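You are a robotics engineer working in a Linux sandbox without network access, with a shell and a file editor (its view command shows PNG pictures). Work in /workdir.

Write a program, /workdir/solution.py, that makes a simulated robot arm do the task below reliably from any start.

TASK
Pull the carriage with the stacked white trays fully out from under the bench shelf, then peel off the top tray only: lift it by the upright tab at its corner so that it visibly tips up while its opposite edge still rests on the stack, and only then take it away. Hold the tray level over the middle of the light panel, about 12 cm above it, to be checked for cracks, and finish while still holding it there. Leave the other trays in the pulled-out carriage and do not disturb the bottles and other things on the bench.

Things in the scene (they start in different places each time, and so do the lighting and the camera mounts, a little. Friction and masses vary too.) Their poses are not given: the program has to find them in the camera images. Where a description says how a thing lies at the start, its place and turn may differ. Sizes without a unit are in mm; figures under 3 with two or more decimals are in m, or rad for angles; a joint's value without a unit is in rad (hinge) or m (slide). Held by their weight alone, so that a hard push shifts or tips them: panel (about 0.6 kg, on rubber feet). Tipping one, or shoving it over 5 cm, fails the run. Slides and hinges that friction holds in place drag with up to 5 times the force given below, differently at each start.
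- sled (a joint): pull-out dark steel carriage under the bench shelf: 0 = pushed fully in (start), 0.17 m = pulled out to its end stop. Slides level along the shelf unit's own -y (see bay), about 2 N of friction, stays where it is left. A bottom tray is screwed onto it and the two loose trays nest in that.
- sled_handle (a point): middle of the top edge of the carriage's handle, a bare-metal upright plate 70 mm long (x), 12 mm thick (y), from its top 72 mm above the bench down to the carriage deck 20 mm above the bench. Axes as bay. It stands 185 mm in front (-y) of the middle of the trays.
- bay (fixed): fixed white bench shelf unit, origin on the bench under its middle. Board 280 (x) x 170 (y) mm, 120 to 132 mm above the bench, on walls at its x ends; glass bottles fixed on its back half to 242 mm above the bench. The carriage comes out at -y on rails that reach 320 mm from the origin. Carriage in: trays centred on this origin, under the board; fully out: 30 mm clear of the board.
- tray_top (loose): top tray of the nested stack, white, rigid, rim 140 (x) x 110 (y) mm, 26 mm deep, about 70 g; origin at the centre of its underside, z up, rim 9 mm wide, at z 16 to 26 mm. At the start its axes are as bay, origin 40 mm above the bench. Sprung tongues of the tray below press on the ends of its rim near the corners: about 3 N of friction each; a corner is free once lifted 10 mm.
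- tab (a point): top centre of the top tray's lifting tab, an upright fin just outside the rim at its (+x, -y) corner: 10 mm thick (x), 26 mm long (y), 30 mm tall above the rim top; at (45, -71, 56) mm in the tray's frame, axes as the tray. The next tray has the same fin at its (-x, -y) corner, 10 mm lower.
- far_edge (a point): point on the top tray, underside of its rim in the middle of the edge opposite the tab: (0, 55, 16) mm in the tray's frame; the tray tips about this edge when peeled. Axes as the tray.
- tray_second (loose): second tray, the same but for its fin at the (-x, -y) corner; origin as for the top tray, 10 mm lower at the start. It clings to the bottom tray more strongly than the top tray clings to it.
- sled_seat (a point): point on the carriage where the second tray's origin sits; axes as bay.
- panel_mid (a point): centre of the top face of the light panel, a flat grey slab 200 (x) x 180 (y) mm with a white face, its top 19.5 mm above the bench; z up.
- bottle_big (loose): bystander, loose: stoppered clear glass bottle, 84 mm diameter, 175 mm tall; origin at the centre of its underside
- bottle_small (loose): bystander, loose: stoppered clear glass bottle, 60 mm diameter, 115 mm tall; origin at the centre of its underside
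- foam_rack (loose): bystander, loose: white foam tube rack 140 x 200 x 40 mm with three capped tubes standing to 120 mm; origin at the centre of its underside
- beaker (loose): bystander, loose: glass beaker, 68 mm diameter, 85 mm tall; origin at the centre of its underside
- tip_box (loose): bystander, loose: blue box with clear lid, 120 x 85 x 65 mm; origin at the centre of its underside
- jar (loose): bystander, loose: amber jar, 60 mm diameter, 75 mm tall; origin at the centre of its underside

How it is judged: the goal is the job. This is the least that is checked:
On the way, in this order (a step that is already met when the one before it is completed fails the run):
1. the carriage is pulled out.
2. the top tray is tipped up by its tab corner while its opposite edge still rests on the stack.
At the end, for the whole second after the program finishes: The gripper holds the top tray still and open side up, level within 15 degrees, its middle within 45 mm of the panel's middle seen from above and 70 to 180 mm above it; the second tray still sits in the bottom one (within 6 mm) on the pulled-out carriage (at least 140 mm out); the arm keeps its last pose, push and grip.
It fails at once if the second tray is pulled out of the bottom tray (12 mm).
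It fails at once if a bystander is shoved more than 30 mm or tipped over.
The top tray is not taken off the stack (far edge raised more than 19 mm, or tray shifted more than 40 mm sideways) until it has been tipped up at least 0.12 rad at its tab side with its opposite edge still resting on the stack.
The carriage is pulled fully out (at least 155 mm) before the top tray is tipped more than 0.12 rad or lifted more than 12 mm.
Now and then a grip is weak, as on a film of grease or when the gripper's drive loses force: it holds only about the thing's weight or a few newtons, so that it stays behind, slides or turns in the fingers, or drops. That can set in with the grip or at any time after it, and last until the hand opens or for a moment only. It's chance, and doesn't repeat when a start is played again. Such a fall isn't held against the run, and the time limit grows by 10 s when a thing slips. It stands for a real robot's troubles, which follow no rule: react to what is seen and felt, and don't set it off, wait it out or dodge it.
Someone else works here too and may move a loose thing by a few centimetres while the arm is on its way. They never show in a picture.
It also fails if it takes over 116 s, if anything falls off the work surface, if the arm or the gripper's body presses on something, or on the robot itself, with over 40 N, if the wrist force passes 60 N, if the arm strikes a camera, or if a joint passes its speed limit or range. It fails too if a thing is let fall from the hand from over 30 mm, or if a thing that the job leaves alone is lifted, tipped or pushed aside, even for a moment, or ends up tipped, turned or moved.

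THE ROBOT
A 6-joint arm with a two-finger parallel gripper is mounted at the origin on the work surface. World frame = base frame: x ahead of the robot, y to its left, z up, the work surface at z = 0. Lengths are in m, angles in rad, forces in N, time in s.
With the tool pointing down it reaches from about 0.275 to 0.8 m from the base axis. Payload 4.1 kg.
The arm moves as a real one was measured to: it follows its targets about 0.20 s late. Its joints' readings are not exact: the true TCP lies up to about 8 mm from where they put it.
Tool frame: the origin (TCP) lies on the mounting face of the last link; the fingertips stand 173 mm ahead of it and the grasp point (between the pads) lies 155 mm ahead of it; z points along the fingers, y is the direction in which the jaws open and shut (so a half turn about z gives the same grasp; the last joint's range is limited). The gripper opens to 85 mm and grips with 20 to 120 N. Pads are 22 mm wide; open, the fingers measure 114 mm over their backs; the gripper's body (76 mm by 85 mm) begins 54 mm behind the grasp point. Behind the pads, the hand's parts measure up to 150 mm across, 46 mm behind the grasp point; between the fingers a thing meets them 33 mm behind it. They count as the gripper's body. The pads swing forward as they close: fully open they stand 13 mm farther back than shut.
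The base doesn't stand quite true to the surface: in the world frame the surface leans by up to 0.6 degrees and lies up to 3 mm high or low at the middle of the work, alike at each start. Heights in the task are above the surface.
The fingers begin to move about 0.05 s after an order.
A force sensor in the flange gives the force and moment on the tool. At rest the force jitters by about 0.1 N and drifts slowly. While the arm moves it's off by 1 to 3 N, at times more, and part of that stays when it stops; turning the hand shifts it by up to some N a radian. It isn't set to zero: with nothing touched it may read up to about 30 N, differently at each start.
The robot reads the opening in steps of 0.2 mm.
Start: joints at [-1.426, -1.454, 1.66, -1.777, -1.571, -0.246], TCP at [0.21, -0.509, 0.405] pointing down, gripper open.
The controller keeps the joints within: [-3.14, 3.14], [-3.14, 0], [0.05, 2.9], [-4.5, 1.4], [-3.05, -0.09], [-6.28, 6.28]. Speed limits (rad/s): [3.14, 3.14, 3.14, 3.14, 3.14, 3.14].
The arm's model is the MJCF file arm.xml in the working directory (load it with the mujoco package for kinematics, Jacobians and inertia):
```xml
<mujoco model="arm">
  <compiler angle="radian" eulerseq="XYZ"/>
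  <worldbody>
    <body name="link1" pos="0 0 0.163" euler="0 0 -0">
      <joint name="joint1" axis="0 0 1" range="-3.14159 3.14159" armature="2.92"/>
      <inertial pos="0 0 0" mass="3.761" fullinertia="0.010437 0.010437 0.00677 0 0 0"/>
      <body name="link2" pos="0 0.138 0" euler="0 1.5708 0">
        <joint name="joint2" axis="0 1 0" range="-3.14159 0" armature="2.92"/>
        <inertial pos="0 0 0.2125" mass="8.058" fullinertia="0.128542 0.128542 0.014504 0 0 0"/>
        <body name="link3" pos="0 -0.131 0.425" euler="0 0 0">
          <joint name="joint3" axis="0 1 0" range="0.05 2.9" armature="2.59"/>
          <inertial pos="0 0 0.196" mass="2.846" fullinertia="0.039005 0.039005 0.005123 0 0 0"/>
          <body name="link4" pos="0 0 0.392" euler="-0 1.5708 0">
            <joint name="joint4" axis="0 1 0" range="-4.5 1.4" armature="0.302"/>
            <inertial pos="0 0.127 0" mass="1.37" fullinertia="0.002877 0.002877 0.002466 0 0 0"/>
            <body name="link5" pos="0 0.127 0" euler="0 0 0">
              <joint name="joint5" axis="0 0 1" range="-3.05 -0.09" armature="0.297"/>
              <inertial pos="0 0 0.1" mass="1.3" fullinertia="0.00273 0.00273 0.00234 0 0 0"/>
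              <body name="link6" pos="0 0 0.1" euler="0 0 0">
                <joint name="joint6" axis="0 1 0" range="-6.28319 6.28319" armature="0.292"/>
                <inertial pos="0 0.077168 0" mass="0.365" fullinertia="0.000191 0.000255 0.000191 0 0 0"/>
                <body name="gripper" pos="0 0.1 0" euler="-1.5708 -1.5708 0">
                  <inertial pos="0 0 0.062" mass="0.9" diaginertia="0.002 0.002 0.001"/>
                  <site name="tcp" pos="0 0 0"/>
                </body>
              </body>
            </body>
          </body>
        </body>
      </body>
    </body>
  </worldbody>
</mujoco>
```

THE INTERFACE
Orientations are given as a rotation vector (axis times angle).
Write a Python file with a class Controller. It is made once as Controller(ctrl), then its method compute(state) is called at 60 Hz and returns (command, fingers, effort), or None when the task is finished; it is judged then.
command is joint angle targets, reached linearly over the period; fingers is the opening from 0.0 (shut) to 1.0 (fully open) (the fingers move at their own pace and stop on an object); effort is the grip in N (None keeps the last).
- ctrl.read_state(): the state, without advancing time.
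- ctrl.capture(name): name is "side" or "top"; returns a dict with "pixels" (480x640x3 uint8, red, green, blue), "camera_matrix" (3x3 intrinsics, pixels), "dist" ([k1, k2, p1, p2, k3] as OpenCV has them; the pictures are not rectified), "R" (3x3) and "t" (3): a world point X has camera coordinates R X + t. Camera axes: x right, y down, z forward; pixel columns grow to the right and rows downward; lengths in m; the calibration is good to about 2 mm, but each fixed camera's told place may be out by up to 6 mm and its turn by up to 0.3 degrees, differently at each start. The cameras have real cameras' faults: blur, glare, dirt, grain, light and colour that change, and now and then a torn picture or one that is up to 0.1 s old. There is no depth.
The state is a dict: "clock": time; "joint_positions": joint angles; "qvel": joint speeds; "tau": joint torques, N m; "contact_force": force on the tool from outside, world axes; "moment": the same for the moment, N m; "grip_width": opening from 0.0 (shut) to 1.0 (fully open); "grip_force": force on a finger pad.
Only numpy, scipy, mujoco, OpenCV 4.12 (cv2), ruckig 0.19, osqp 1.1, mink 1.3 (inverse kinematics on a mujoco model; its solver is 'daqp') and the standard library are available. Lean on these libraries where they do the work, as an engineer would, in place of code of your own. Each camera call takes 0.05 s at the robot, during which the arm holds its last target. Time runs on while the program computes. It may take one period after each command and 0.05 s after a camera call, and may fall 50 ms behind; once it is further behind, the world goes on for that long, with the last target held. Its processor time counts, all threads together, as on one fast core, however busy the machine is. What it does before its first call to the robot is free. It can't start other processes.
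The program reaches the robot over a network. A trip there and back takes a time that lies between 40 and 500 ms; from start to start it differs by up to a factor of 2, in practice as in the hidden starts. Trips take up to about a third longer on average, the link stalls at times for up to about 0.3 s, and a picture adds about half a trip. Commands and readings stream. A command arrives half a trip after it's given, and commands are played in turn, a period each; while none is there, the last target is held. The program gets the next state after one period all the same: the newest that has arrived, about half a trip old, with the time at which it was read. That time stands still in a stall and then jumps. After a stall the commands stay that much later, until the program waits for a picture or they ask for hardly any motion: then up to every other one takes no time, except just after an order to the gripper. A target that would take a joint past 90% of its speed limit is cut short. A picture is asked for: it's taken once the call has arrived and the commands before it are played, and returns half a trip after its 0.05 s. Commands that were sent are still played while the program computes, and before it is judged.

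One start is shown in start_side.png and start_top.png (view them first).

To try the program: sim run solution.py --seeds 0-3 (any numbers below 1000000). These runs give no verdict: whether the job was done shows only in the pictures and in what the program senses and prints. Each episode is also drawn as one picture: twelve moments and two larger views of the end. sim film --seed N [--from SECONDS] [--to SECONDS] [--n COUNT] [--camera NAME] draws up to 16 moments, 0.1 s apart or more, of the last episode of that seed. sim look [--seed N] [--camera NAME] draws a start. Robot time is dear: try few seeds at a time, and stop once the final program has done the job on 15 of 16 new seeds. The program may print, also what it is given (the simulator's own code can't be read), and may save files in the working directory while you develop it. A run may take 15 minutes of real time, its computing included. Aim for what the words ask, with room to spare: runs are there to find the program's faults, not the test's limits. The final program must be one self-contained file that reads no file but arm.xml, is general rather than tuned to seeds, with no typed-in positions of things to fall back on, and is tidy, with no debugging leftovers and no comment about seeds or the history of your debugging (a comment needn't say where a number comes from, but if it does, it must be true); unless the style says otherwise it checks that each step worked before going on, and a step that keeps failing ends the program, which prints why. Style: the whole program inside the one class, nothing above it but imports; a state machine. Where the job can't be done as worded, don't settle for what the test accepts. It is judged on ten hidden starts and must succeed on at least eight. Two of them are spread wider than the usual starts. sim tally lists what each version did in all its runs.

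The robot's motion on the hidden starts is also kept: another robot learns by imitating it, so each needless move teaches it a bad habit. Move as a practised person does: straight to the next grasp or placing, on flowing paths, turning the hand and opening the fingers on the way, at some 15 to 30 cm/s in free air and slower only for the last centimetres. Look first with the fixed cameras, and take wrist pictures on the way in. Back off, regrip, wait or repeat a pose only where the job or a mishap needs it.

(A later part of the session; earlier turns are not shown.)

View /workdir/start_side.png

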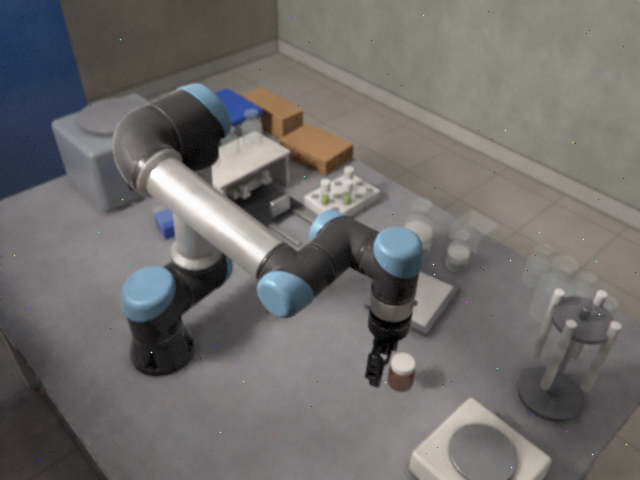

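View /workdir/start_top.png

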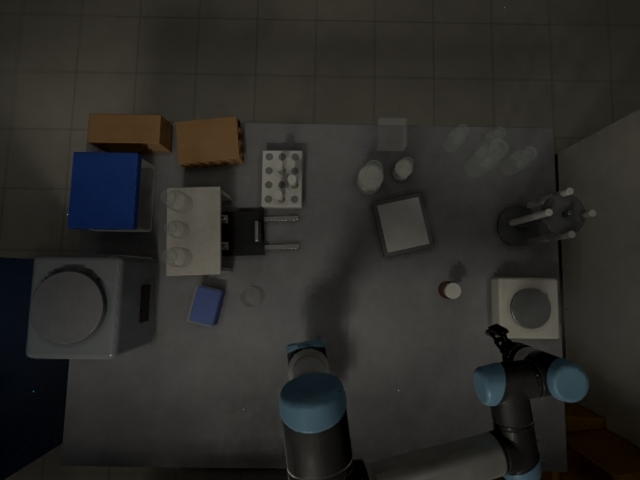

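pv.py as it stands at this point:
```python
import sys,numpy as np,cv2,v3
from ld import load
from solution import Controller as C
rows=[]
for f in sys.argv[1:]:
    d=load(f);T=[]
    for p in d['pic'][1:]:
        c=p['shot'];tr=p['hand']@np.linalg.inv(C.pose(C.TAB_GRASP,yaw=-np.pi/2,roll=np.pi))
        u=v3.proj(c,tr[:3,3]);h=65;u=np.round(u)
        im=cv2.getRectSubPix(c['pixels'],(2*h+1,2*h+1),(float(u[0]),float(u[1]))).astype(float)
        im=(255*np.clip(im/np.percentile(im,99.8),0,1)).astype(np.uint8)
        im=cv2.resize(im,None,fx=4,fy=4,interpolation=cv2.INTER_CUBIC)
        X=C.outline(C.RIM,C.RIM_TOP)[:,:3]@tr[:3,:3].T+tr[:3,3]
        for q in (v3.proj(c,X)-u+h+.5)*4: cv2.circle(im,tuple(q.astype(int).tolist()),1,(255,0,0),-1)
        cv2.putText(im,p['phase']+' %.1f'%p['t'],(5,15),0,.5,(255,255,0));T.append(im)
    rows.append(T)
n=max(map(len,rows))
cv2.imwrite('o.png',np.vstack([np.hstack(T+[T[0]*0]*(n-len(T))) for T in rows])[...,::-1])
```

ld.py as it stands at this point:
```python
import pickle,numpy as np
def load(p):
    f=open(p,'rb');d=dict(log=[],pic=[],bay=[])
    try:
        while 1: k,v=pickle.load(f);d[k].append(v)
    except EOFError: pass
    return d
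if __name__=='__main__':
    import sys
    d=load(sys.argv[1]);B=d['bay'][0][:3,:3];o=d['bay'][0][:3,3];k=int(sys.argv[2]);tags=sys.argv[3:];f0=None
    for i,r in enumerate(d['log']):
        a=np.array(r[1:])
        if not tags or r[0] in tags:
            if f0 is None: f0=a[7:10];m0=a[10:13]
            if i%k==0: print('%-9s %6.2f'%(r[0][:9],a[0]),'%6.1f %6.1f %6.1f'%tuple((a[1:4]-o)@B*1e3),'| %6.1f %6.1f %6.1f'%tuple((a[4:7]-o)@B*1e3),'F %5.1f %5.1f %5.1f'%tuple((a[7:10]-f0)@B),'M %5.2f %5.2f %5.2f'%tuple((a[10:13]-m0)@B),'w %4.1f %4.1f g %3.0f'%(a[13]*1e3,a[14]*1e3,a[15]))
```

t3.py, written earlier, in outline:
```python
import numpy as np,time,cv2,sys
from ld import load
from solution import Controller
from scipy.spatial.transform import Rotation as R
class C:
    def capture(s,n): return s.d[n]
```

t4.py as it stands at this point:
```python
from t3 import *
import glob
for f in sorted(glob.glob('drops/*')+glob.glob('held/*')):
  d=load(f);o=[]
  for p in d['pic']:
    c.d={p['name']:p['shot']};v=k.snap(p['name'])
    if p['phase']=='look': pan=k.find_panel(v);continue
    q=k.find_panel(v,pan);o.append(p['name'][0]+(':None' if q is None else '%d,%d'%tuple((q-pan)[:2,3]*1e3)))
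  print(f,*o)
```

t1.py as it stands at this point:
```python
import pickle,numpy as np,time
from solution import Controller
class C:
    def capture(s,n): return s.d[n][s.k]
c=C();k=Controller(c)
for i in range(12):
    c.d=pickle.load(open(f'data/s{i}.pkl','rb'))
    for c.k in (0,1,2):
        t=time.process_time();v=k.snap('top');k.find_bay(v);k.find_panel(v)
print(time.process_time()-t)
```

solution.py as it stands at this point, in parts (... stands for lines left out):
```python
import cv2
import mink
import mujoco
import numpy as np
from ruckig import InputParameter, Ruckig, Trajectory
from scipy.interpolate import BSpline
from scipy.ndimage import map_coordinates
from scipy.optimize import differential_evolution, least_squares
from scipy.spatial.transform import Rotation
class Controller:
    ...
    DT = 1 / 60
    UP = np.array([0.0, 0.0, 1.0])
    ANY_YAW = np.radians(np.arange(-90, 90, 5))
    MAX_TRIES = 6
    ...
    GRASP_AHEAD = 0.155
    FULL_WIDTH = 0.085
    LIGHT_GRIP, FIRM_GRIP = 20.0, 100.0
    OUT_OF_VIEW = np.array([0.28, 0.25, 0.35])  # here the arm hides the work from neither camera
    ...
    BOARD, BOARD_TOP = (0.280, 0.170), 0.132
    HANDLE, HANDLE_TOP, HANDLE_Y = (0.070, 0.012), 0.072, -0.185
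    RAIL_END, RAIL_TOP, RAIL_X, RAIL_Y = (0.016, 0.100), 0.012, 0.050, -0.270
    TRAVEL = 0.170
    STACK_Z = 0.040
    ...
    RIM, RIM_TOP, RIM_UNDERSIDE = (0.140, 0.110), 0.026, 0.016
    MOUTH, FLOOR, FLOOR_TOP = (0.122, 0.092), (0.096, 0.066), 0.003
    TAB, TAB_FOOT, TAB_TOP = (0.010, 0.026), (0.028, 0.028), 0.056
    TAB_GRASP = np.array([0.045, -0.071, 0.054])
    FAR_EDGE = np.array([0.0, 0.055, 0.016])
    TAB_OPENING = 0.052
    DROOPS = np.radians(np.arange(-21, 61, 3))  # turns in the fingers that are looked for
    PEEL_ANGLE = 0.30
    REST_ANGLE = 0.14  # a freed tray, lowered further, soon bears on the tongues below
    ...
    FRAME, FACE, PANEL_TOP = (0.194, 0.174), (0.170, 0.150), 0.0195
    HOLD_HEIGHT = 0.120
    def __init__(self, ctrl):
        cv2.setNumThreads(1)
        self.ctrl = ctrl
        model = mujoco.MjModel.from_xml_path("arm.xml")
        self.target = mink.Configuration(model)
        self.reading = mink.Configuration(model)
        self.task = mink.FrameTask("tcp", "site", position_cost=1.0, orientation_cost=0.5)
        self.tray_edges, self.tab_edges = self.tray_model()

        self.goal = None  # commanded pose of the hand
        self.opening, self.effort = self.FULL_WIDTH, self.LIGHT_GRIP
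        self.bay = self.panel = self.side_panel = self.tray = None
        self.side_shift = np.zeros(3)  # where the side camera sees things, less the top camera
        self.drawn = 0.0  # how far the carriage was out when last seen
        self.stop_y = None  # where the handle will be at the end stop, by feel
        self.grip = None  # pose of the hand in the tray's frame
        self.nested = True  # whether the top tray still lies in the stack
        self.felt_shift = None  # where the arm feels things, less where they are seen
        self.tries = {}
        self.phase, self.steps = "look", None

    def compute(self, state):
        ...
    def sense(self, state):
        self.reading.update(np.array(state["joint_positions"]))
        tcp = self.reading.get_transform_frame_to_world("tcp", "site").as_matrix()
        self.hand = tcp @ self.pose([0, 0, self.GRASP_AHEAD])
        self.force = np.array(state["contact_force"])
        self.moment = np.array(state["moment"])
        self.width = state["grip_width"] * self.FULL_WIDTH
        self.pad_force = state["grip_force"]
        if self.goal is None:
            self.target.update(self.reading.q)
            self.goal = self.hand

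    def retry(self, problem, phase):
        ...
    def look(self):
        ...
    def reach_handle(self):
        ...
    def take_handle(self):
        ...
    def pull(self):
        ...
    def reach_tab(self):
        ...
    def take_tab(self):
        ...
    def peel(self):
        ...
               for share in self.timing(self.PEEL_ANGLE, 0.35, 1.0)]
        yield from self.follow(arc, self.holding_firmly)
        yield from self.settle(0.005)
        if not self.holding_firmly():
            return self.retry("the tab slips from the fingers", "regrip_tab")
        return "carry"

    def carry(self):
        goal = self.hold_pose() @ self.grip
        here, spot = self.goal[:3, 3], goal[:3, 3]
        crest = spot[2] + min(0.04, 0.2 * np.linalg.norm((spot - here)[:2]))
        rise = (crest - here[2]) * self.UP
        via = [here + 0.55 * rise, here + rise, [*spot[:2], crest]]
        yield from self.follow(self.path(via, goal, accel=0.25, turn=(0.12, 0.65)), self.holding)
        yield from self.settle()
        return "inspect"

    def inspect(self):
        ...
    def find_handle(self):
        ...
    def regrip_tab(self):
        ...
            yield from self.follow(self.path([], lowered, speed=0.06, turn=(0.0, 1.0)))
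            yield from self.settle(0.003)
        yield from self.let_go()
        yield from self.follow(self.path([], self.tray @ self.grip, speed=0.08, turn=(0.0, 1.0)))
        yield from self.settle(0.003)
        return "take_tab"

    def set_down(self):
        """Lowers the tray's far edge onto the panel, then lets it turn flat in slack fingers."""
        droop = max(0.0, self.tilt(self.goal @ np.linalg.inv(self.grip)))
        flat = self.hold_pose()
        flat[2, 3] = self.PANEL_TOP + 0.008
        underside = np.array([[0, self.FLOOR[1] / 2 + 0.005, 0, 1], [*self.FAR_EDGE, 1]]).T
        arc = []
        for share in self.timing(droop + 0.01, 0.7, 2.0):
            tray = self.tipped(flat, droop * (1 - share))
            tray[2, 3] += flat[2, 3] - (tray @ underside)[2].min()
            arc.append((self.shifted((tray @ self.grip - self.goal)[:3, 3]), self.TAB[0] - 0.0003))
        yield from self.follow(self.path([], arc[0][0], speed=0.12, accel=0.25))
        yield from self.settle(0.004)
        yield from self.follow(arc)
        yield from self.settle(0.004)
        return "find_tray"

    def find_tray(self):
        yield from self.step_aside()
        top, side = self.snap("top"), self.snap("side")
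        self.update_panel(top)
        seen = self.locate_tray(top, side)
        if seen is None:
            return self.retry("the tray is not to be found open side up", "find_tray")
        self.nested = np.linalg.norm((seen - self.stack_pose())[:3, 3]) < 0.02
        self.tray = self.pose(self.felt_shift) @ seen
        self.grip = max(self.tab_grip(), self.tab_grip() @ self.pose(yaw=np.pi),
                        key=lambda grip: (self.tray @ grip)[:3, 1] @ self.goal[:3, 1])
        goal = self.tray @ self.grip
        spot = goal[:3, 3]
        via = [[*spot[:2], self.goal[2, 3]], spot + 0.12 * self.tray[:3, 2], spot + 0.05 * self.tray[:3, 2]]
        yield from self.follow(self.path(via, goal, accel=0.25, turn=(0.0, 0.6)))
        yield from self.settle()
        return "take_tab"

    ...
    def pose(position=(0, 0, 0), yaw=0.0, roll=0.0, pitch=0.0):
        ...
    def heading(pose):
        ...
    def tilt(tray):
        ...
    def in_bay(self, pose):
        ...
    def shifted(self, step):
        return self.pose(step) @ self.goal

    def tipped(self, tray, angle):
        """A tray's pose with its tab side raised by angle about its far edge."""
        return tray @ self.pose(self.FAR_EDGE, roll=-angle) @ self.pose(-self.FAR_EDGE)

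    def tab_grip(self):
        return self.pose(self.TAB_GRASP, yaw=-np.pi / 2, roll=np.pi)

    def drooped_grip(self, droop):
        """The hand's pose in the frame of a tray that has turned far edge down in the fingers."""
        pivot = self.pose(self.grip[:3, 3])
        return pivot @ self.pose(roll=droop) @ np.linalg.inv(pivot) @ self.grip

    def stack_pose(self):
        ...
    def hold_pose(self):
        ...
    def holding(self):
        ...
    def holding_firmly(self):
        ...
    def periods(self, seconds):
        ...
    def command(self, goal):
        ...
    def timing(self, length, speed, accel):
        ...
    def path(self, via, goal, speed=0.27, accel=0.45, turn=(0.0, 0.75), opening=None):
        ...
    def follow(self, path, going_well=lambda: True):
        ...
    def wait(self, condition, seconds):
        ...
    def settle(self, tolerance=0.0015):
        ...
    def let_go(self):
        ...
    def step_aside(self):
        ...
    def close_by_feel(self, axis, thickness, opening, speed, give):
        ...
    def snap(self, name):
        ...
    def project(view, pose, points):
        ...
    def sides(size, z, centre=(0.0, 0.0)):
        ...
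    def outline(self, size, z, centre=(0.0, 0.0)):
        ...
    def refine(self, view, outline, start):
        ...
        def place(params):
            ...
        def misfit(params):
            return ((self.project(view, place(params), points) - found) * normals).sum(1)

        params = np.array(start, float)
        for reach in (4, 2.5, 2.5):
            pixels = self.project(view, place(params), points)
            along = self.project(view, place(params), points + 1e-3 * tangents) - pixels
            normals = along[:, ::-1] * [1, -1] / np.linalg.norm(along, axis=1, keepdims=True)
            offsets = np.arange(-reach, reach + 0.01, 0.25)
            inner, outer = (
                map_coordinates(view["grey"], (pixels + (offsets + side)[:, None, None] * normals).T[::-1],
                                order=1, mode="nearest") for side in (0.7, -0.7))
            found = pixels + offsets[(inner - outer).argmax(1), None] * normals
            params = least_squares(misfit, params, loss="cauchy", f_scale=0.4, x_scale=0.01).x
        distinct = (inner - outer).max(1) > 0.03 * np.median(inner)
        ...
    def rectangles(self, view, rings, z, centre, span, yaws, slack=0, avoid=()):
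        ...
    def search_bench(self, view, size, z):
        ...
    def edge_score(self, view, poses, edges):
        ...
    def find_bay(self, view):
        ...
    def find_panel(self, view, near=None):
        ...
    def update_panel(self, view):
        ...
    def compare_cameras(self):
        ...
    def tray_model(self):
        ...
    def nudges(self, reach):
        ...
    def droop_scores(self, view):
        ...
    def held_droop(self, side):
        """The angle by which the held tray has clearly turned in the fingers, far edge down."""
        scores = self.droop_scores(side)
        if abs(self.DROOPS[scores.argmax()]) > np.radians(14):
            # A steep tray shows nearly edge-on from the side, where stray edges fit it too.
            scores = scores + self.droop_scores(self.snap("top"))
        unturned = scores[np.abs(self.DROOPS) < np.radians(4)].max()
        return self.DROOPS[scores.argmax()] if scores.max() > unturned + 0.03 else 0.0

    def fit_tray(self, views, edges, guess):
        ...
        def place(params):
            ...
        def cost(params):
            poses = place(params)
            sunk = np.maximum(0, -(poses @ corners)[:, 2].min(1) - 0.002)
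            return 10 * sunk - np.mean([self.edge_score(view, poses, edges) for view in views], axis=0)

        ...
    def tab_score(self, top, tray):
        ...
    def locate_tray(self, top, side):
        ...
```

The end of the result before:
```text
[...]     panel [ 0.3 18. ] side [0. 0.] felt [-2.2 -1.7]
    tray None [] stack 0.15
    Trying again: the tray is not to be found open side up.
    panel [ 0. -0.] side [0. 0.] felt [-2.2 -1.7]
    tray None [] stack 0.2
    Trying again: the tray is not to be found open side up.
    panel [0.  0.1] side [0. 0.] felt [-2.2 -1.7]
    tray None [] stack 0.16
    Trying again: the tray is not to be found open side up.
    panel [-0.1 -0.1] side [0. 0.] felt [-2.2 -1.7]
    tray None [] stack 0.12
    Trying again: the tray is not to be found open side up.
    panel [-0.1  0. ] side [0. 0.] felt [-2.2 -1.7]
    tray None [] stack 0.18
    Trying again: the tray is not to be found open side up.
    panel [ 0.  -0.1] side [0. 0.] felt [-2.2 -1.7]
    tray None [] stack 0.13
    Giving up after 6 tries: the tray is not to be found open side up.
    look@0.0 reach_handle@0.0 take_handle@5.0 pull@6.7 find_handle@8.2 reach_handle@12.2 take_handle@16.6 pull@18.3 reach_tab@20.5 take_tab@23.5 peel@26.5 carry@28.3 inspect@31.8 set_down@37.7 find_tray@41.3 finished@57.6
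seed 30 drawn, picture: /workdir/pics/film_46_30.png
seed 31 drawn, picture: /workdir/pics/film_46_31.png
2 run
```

```bash
cd /workdir; mkdir -p droop; cp data/r_* droop; python pv.py data/r_51_31.pkl data/r_54_24.pkl; python - <<'E'
import cv2,numpy as np
im=cv2.imread('/workdir/o.png');w=524
cv2.imwrite('/workdir/o.png',np.vstack([im[:w,3*w:7*w],im[w:,1*w:5*w],im[w:,5*w:9*w]]))
E
```

View /workdir/o.png

View /workdir/pics/film_46_31.png

```text
Traceback (most recent call last):
  File "/workdir/pv.py", line 13, in <module>
    X=C.outline(C.RIM,C.RIM_TOP)[:,:3]@tr[:3,:3].T+tr[:3,3]
      ~~~~~~~~~^^^^^^^^^^^^^^^^^
TypeError: Controller.outline() missing 1 required positional argument: 'z'
Traceback (most recent call last):
  File "<stdin>", line 3, in <module>
ValueError: all the input array dimensions except for the concatenation axis must match exactly, but along dimension 1, the array at index 0 has size 264 and the array at index 1 has size 1312
```

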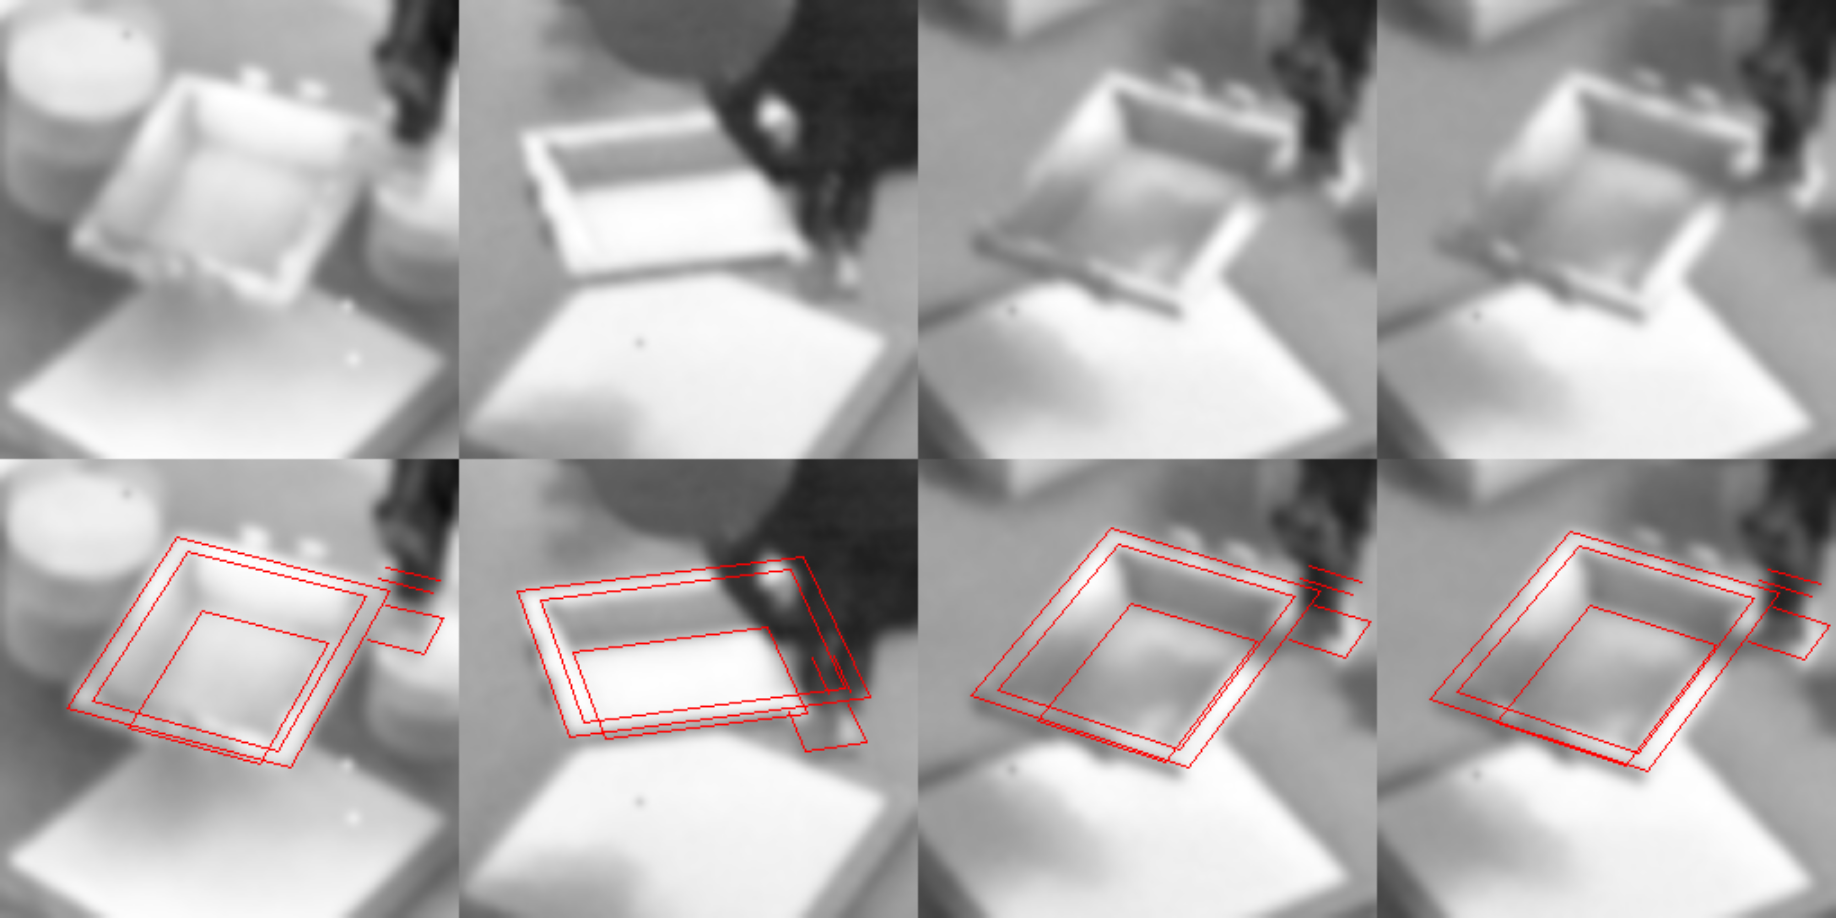

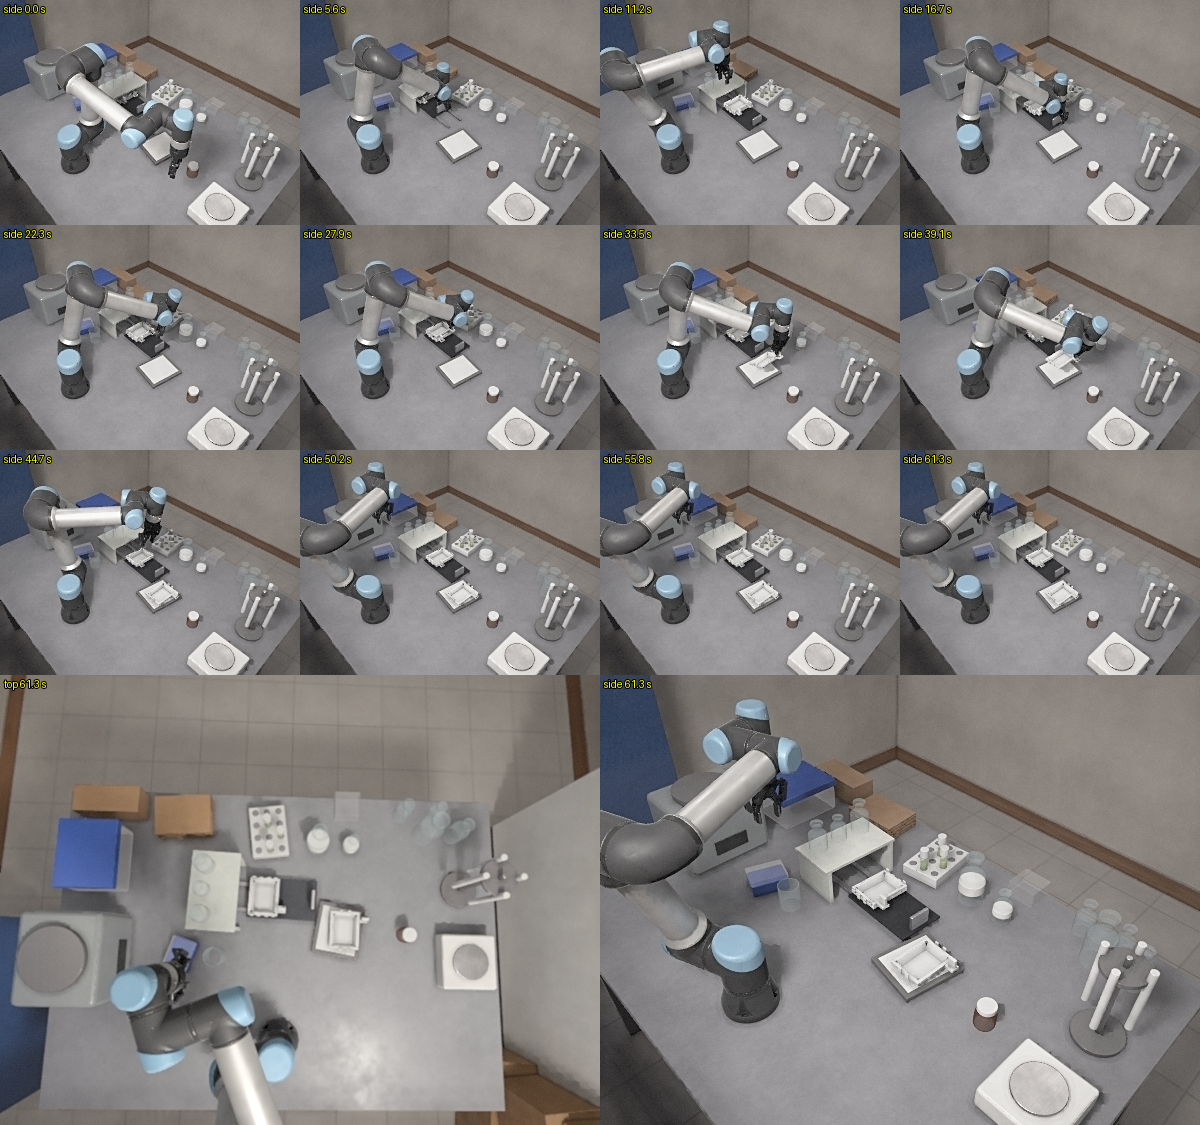

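```bash
cd /workdir; python ld.py droop/r_54_24.pkl 15 set_down; cat > t9.py <<'E'
from t3 import *
d=load('droop/r_54_24.pkl');k.bay=d['bay'][0];T=[]
for p in d['pic'][:10]:
    c.d={p['name']:p['shot']};v=k.snap(p['name'])
    if p['phase']=='look': pan=k.find_panel(v)
    o=[]
    for sz in (k.FACE,k.FRAME):
        g=k.rectangles(v,[(sz,1)],k.PANEL_TOP,pan[:2,3],.36,k.heading(pan)+np.radians(np.arange(-28,29,4)))
        q,a=k.refine(v,k.outline(sz,k.PANEL_TOP),g);o+=[(q-pan)[:2,3],round(a,2)]
    print(p['phase'],p['name'],*o)
    u=k.project(v,pan,np.array([[0,0,.08]]))[0];im=cv2.getRectSubPix(v['grey'],(140,140),tuple(u));T.append(cv2.resize(im*255/im.max(),None,fx=2.8,fy=2.8))
cv2.imwrite('o.png',np.vstack([np.hstack(T[:5]),np.hstack(T[5:])]).astype(np.uint8))
c.d={p['name']:p['shot'] for p in d['pic'][-2:]};top,side=k.snap('top'),k.snap('side');k.panel=k.find_panel(top,pan);sp=k.find_panel(side,pan);print(k.panel[:2,3],sp)
f0=k.fit_tray
def f(*a): r=f0(*a);print(np.array(a[2]),r[0],r[1][:3,3],R.from_matrix(r[1][:3,:3]).as_euler('xyz',degrees=True),k.tab_score(top,r[1]));return r
k.fit_tray=f;print(k.locate_tray(top,side))
if sp is not None: k.side_shift=(sp-k.panel)[:3,3];print(k.side_shift,k.locate_tray(top,k.snap('side')))
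E
python t9.py
```

View /workdir/o.png

```text
set_down   37.83  -63.6 -552.4  193.1 |  -63.6 -552.5  193.5 F   0.4  -0.1   0.1 M -0.00 -0.01  0.00 w  0.0  7.9 g 100
set_down   38.06  -63.6 -551.1  184.8 |  -63.6 -552.5  193.5 F   0.4   0.1   0.1 M  0.00 -0.01 -0.01 w  0.0  7.9 g 100
set_down   38.34  -63.6 -547.3  162.2 |  -63.6 -552.5  193.5 F   0.2  -0.2   0.2 M  0.00 -0.01 -0.01 w  0.0  7.9 g 100
set_down   38.57  -63.6 -542.6  133.7 |  -63.6 -552.4  193.1 F  -0.1  -0.1   0.5 M  0.01 -0.01  0.00 w  0.0  7.9 g 100
set_down   38.83  -63.6 -539.3  113.7 |  -63.6 -551.3  186.0 F   0.5  -0.8   1.0 M  0.02 -0.01  0.00 w  0.0  7.9 g 100
set_down   39.08  -63.6 -538.4  108.0 |  -63.5 -548.2  166.7 F   0.1   0.1   0.4 M  0.02 -0.01 -0.00 w  0.0  7.9 g 100
set_down   39.32  -63.6 -538.4  107.9 |  -63.5 -543.9  140.4 F   0.0  -0.6   0.8 M  0.01 -0.01  0.00 w  0.0  7.9 g 100
set_down   39.52  -63.6 -538.4  107.9 |  -63.6 -540.8  121.9 F   0.2  -0.1   0.4 M  0.00 -0.01 -0.01 w  0.0  7.9 g 100
set_down   39.76  -63.6 -538.4  107.8 |  -63.6 -538.8  110.4 F  -0.5  -0.4   0.6 M  0.01 -0.01 -0.00 w  9.7  7.9 g 100
set_down   40.00  -63.6 -541.0  104.2 |  -63.6 -538.4  108.1 F  -0.3  -0.2   0.4 M  0.01 -0.01  0.01 w  9.7  7.9 g 100
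set_down   40.31  -63.6 -547.8   92.7 |  -63.6 -538.4  107.8 F  -0.2  -0.1   0.5 M  0.01 -0.01  0.01 w  9.7  7.9 g 100
set_down   40.49  -63.6 -552.0   82.9 |  -63.6 -538.5  107.7 F  -0.2  -0.1   0.7 M  0.02 -0.01  0.01 w  9.7  9.7 g  11
set_down   40.83  -63.6 -552.5   81.5 |  -63.6 -542.6  101.6 F  -0.1   0.0   0.0 M  0.02 -0.00  0.01 w  9.7  9.7 g  11
set_down   41.06  -63.6 -552.5   81.5 |  -63.6 -548.2   91.6 F  -0.1   0.1  -0.1 M  0.00 -0.02  0.01 w  9.7  9.7 g  11
look top [ 0. -0.] 1.0 [0.154 0.187] 0.38
find_handle top [0.    0.018] 1.0 [-0.009  0.032] 0.45
reach_tab side [-0.016  0.011] 0.5 [0.005 0.011] 0.2
take_tab top [-0.072  0.034] 0.31 [-0.038  0.154] 0.32
inspect side [-0.02   0.012] 0.54 [-0.009  0.007] 0.52
inspect top [0.    0.018] 0.7 [0.001 0.002] 0.22
inspect side [-0.02   0.012] 0.51 [-0.004  0.01 ] 0.26
inspect top [0.    0.018] 0.72 [0.058 0.019] 0.38
find_tray top [0.    0.018] 0.76 [0.062 0.022] 0.36
find_tray side [-0.019  0.017] 0.49 [-0.022  0.009] 0.55
[ 0.416 -0.22 ] None
[ 0.412 -0.239  0.   ] 0.35405054433548233 [ 0.419 -0.234  0.044] [ 2.446 -2.845 -2.142] 0.4835711467829655
[ 0.334  0.377 -0.349] 0.29352857061906956 [0.324 0.364 0.01 ] [-18.561   1.791 -16.2  ] 0.21785582222538252
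[ 0.543 -0.05  -1.571] 0.3098747476525596 [ 0.535 -0.05   0.007] [ -9.254  -5.002 -92.552] 0.23690507187574933
None
```

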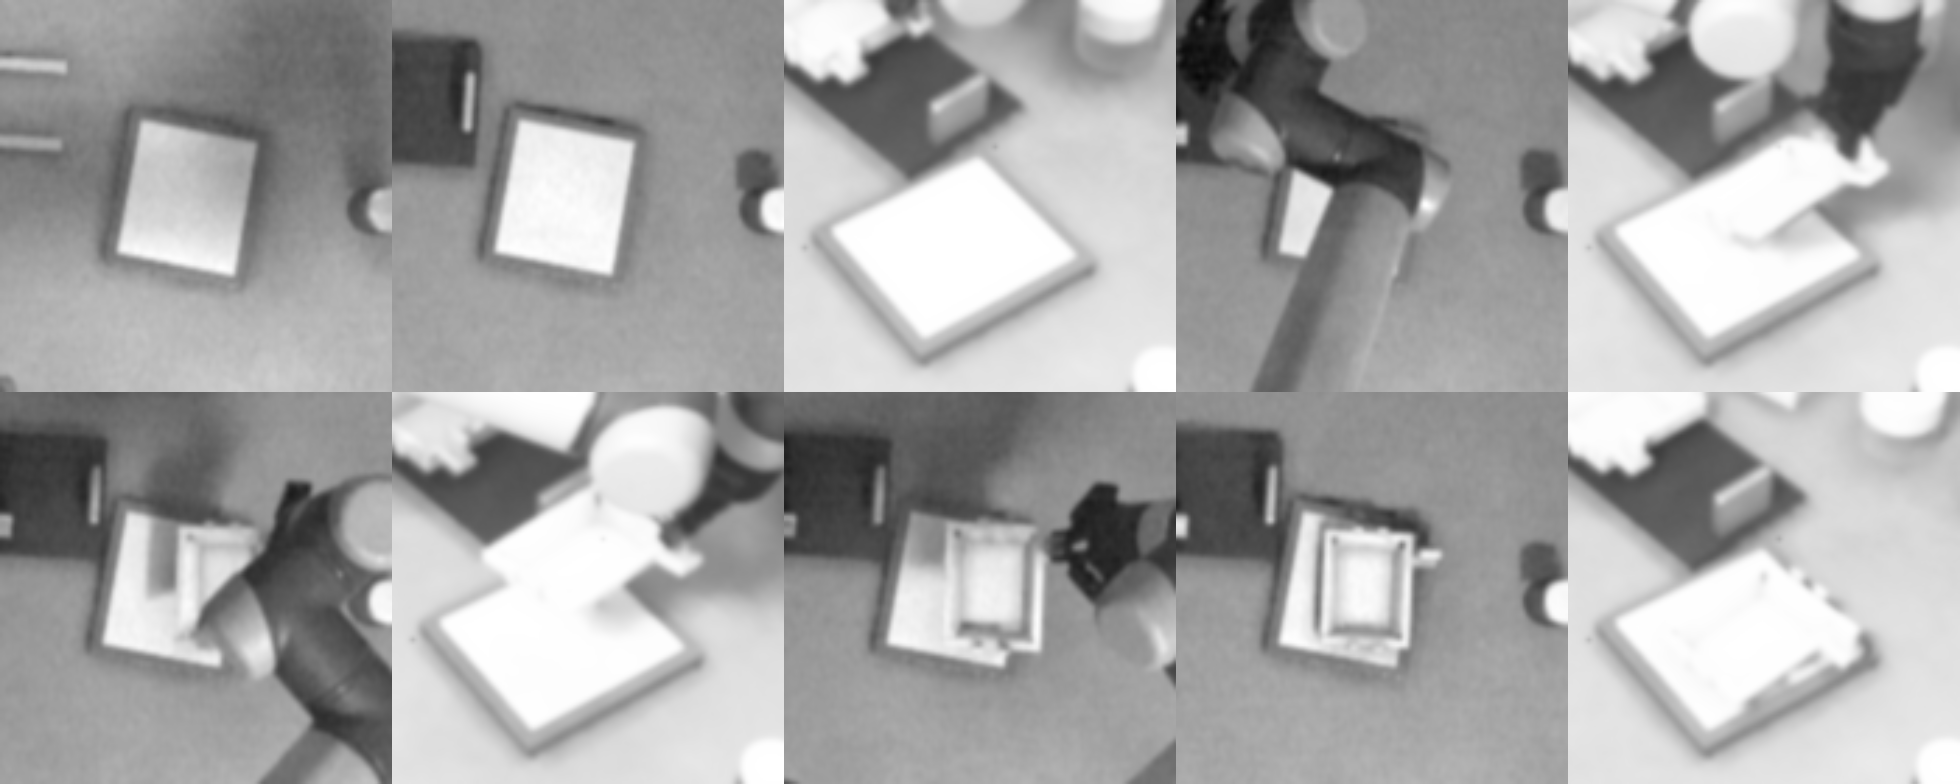

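```bash
cd /workdir; python - <<'E'
s=open('solution.py').read()
def rep(a,b):
    global s
    assert s.count(a)==1,a
    s=s.replace(a,b)
rep("""            return ((self.project(view, place(params), points) - found) * normals).sum(1)

        params = np.array(start, float)
""","""            return ((self.project(view, place(params), points) - found) * normals).sum(1) - params[3]

        params = np.array([*start, 0.0])  # the last: pixels by which overexposure widens the outline
        limits = np.array([np.inf, np.inf, np.inf, 1.3])
""")
rep("""f_scale=0.4, x_scale=0.01).x""","""f_scale=0.4,
                                   x_scale=[0.003, 0.003, 0.02, 1.0], bounds=(-limits, limits)).x""")
i=s.index("    def set_down");j=s.index("    def find_tray")
s=s[:i]+'''    def set_down(self):
        """Draws the tray down onto the panel in slack fingers, in which it turns flat."""
        flat = self.hold_pose()
        flat[2, 3] = self.PANEL_TOP + 0.006
        goal = flat @ self.tab_grip(like=self.grip)
        via = [goal[:3, 3] + 0.07 * self.UP + 0.04 * flat[:3, 1]]
        yield from self.follow(self.path(via, goal, speed=0.08, accel=0.25, turn=(0.0, 0.4),
                                         opening=self.TAB[0] - 0.0005))
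        yield from self.settle(0.004)
        return "find_tray"

'''+s[j:]
rep("""        self.grip = max(self.tab_grip(), self.tab_grip() @ self.pose(yaw=np.pi),
                        key=lambda grip: (self.tray @ grip)[:3, 1] @ self.goal[:3, 1])
""","""        self.grip = self.tab_grip(like=np.linalg.inv(self.tray) @ self.goal)
""")
rep("""    def tab_grip(self):
        return self.pose(self.TAB_GRASP, yaw=-np.pi / 2, roll=np.pi)
""","""    def tab_grip(self, like=None):
        \"\"\"The hand's pose on the tab, in the tray's frame: of the two, the one nearer to like.\"\"\"
        side = -1 if like is None or like[0, 1] < 0 else 1
        return self.pose(self.TAB_GRASP, yaw=side * np.pi / 2, roll=np.pi)
""")
rep("""            sunk = np.maximum(0, -(poses @ corners)[:, 2].min(1) - 0.002)
            return 10 * sunk - np.mean(""","""            lowest = (poses @ corners)[:, 2].min(1)
            sunk, afloat = np.maximum(0, -lowest - 0.002), np.maximum(0, lowest - self.PANEL_TOP - 0.003)
            return 10 * sunk + 2 * afloat - np.mean(""")
rep("""        if self.goal is None:
""","""        if self.gripped_width is not None and abs(self.width - self.gripped_width) > 0.0003:
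            self.slip_felt = True
        if self.goal is None:
""")
rep("""        self.nested = True""","""        self.gripped_width, self.slip_felt = None, False
        self.nested = True""")
rep("""    def carry(self):
""","""    def carry(self):
        self.gripped_width, self.slip_felt = self.width, False
""")
rep("""        return self.DROOPS[scores.argmax()] if scores.max() > unturned + 0.03 else 0.0""","""        margin = 0.03 if self.slip_felt else 0.06
        return self.DROOPS[scores.argmax()] if scores.max() > unturned + margin else 0.0""")
open('solution.py','w').write(s)
E
python t9.py; python t4.py; sed -i 's/v=k.snap(.top.);k.find_bay(v);k.find_panel(v)/v=k.snap("top");b=k.find_bay(v);p=k.find_panel(v);c.k or print(b[:2,3].round(4),round(k.heading(b),4),p[:2,3].round(4))/' t1.py; python t1.py; python - <<'E'
from ld import load
import glob,numpy as np
for f in sorted(glob.glob('/workdir/held/*')+glob.glob('/workdir/droop/*')):
    w=np.array([r[15] for r in load(f)['log'] if r[0]=='carry'])*1e3;print(f[-12:],w[0].round(2),w[:110].min().round(2),w[:110].max().round(2),w.min().round(2),w.max().round(2))
E
```

```text
look top [ 0. -0.] 1.0 [0.159 0.182] 0.39
find_handle top [0.    0.018] 1.0 [-0.008  0.013] 0.57
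reach_tab side [-0.018  0.014] 1.0 [0.015 0.011] 0.21
take_tab top [-0.072  0.034] 0.34 [-0.037  0.155] 0.28
inspect side [-0.017  0.014] 0.78 [-0.009  0.007] 0.63
inspect top [0.    0.018] 0.7 [-0.004  0.001] 0.26
inspect side [-0.018  0.013] 0.78 [-0.003  0.024] 0.46
inspect top [0.001 0.018] 0.74 [0.056 0.016] 0.36
find_tray top [0.    0.018] 0.76 [0.07  0.021] 0.33
find_tray side [-0.017  0.014] 0.75 [-0.024  0.008] 0.77
[ 0.416 -0.22 ] [[ 0.987  0.162  0.     0.399]
 [-0.162  0.987 -0.    -0.224]
 [-0.     0.     1.     0.   ]
 [ 0.     0.     0.     1.   ]]
[ 0.412 -0.239  0.   ] 0.36082186545347206 [ 0.415 -0.242  0.002] [-1.673  3.645 -2.509] 0.561139238025323
[ 0.334  0.377 -0.349] 0.2943396808952665 [0.324 0.363 0.011] [-18.494   2.057 -16.433] 0.21607183631324198
[ 0.543 -0.05  -1.571] 0.30962997028750894 [ 0.535 -0.05   0.008] [ -8.8    -5.252 -92.473] 0.22850901581500174
None
[ 0.412 -0.239  0.   ] 0.36962079251327423 [ 0.416 -0.239  0.017] [-0.183 -0.452 -1.857] 0.5434632126660858
[ 0.334  0.377 -0.349] 0.31490081113982726 [0.325 0.361 0.017] [-19.3    -1.364 -18.219] 0.21199715891398868
[ 0.543 -0.05  -1.571] 0.312162861259216 [ 0.545 -0.051  0.01 ] [ -6.625  -7.994 -90.118] 0.13422189909116528
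[-0.017 -0.004  0.   ] None
drops/r_44_38.pkl s-1,3 t0,0 t0,0 s-1,3 s-1,3
drops/r_46_25.pkl t0,0 s-6,6 t:None s-6,6 t0,0
drops/r_53_21.pkl s-20,17 t-21,15 s-20,18 t-21,16 s-29,13 t-21,16 s-20,17 t-21,16 s-20,17 t-21,16 s-20,17
drops/r_53_32.pkl s-1,4 t0,0 s29,21 t30,16 s29,21 t30,16 s29,21 t30,16 s29,21 t30,16 s29,21
drops/r_53_38.pkl s-7,-2 t0,0 t0,0 s-7,-2 s-6,-3
drops/r_54_23.pkl s-29,-29 t-31,-14 t-31,-14 s-28,-29 t-31,-14 s-28,-29 t-31,-14 s-28,-29 t-31,-14 s-29,-29 t-31,-14 s-29,-29 t-31,-14 s-29,-29 t-31,-14 s-28,-29 t-31,-14 s-29,-29
drops/r_54_33.pkl t0,0 s-2,-4 t0,0 s-2,-4 t0,0
drops/r_56_29.pkl t0,0 s9,4 t0,0 s9,4 t0,0
drops/r_56_31.pkl s-5,-5 t0,0 t0,0 s-5,-5 s-14,-11
drops/r_57_29.pkl t0,0 s-33,-7 t-19,-10 s-33,-7 t-19,-11
drops/r_61_23.pkl s10,2 t0,0 t:None s4,-5 t:None s5,-5 t:None s5,-5 t0,0 s5,-5 t:None s5,-5 t:None s4,-5
held/r_41_34.pkl s-5,-3 t0,0 t0,0 s-5,-3 s-5,-3
held/r_41_41.pkl s-2,-6 t0,0 s-2,-6 s-2,-6
held/r_50_26.pkl s-1,-5 t0,0 s-1,-5
held/r_50_28.pkl s29,-2 t19,-3 s29,-2
held/r_50_31.pkl s-5,-4 t0,0 s-5,-4
held/r_50_39.pkl s-30,-34 t-17,-26 s-30,-34
held/r_50_43.pkl s-1,0 t0,0 s-1,0
held/r_53_22.pkl s-31,17 t-26,18 s-31,17
held/r_53_41.pkl s9,1 t0,0 s8,0
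held/r_56_36.pkl s5,-6 t0,0 s5,-6
[0.4489 0.3029] 0.0003 [ 0.4867 -0.4253]
[0.4173 0.3789] 0.5549 [ 0.515  -0.2359]
[0.5603 0.3063] 0.0364 [ 0.6028 -0.3334]
[0.532  0.3008] -0.2753 [ 0.5461 -0.3219]
[0.5302 0.3103] -0.3775 [ 0.6635 -0.1722]
[0.473  0.4224] 0.1257 [ 0.57  -0.304]
[0.4814 0.2998] -0.3751 [ 0.5606 -0.3192]
[0.4748 0.2637] -0.1806 [ 0.4202 -0.2775]
[0.538  0.3286] -0.0168 [ 0.4794 -0.2842]
[0.5668 0.2924] -0.2639 [ 0.5006 -0.304 ]
[0.4642 0.2465] -0.0534 [ 0.665  -0.2092]
[0.5639 0.2896] -0.4963 [ 0.3889 -0.3483]
1.1318460459999997
/r_51_31.pkl 7.95 7.95 7.95 7.95 7.95
/r_54_24.pkl 7.95 7.95 7.95 7.95 7.95
/r_41_34.pkl 8.11 8.11 8.11 3.24 10.22
/r_41_41.pkl 7.46 7.46 7.46 7.14 10.22
/r_50_26.pkl 7.79 7.79 7.79 7.79 7.79
/r_50_28.pkl 7.79 7.79 7.79 7.79 7.79
/r_50_31.pkl 7.79 7.79 7.79 7.79 7.79
/r_50_39.pkl 7.79 7.79 7.79 7.79 7.79
/r_50_43.pkl 7.79 7.79 7.79 7.79 7.79
/r_53_22.pkl 8.11 8.11 8.11 6.98 10.22
/r_53_41.pkl 8.11 8.11 8.11 6.81 10.22
/r_56_36.pkl 7.79 7.79 7.79 7.79 7.79
```

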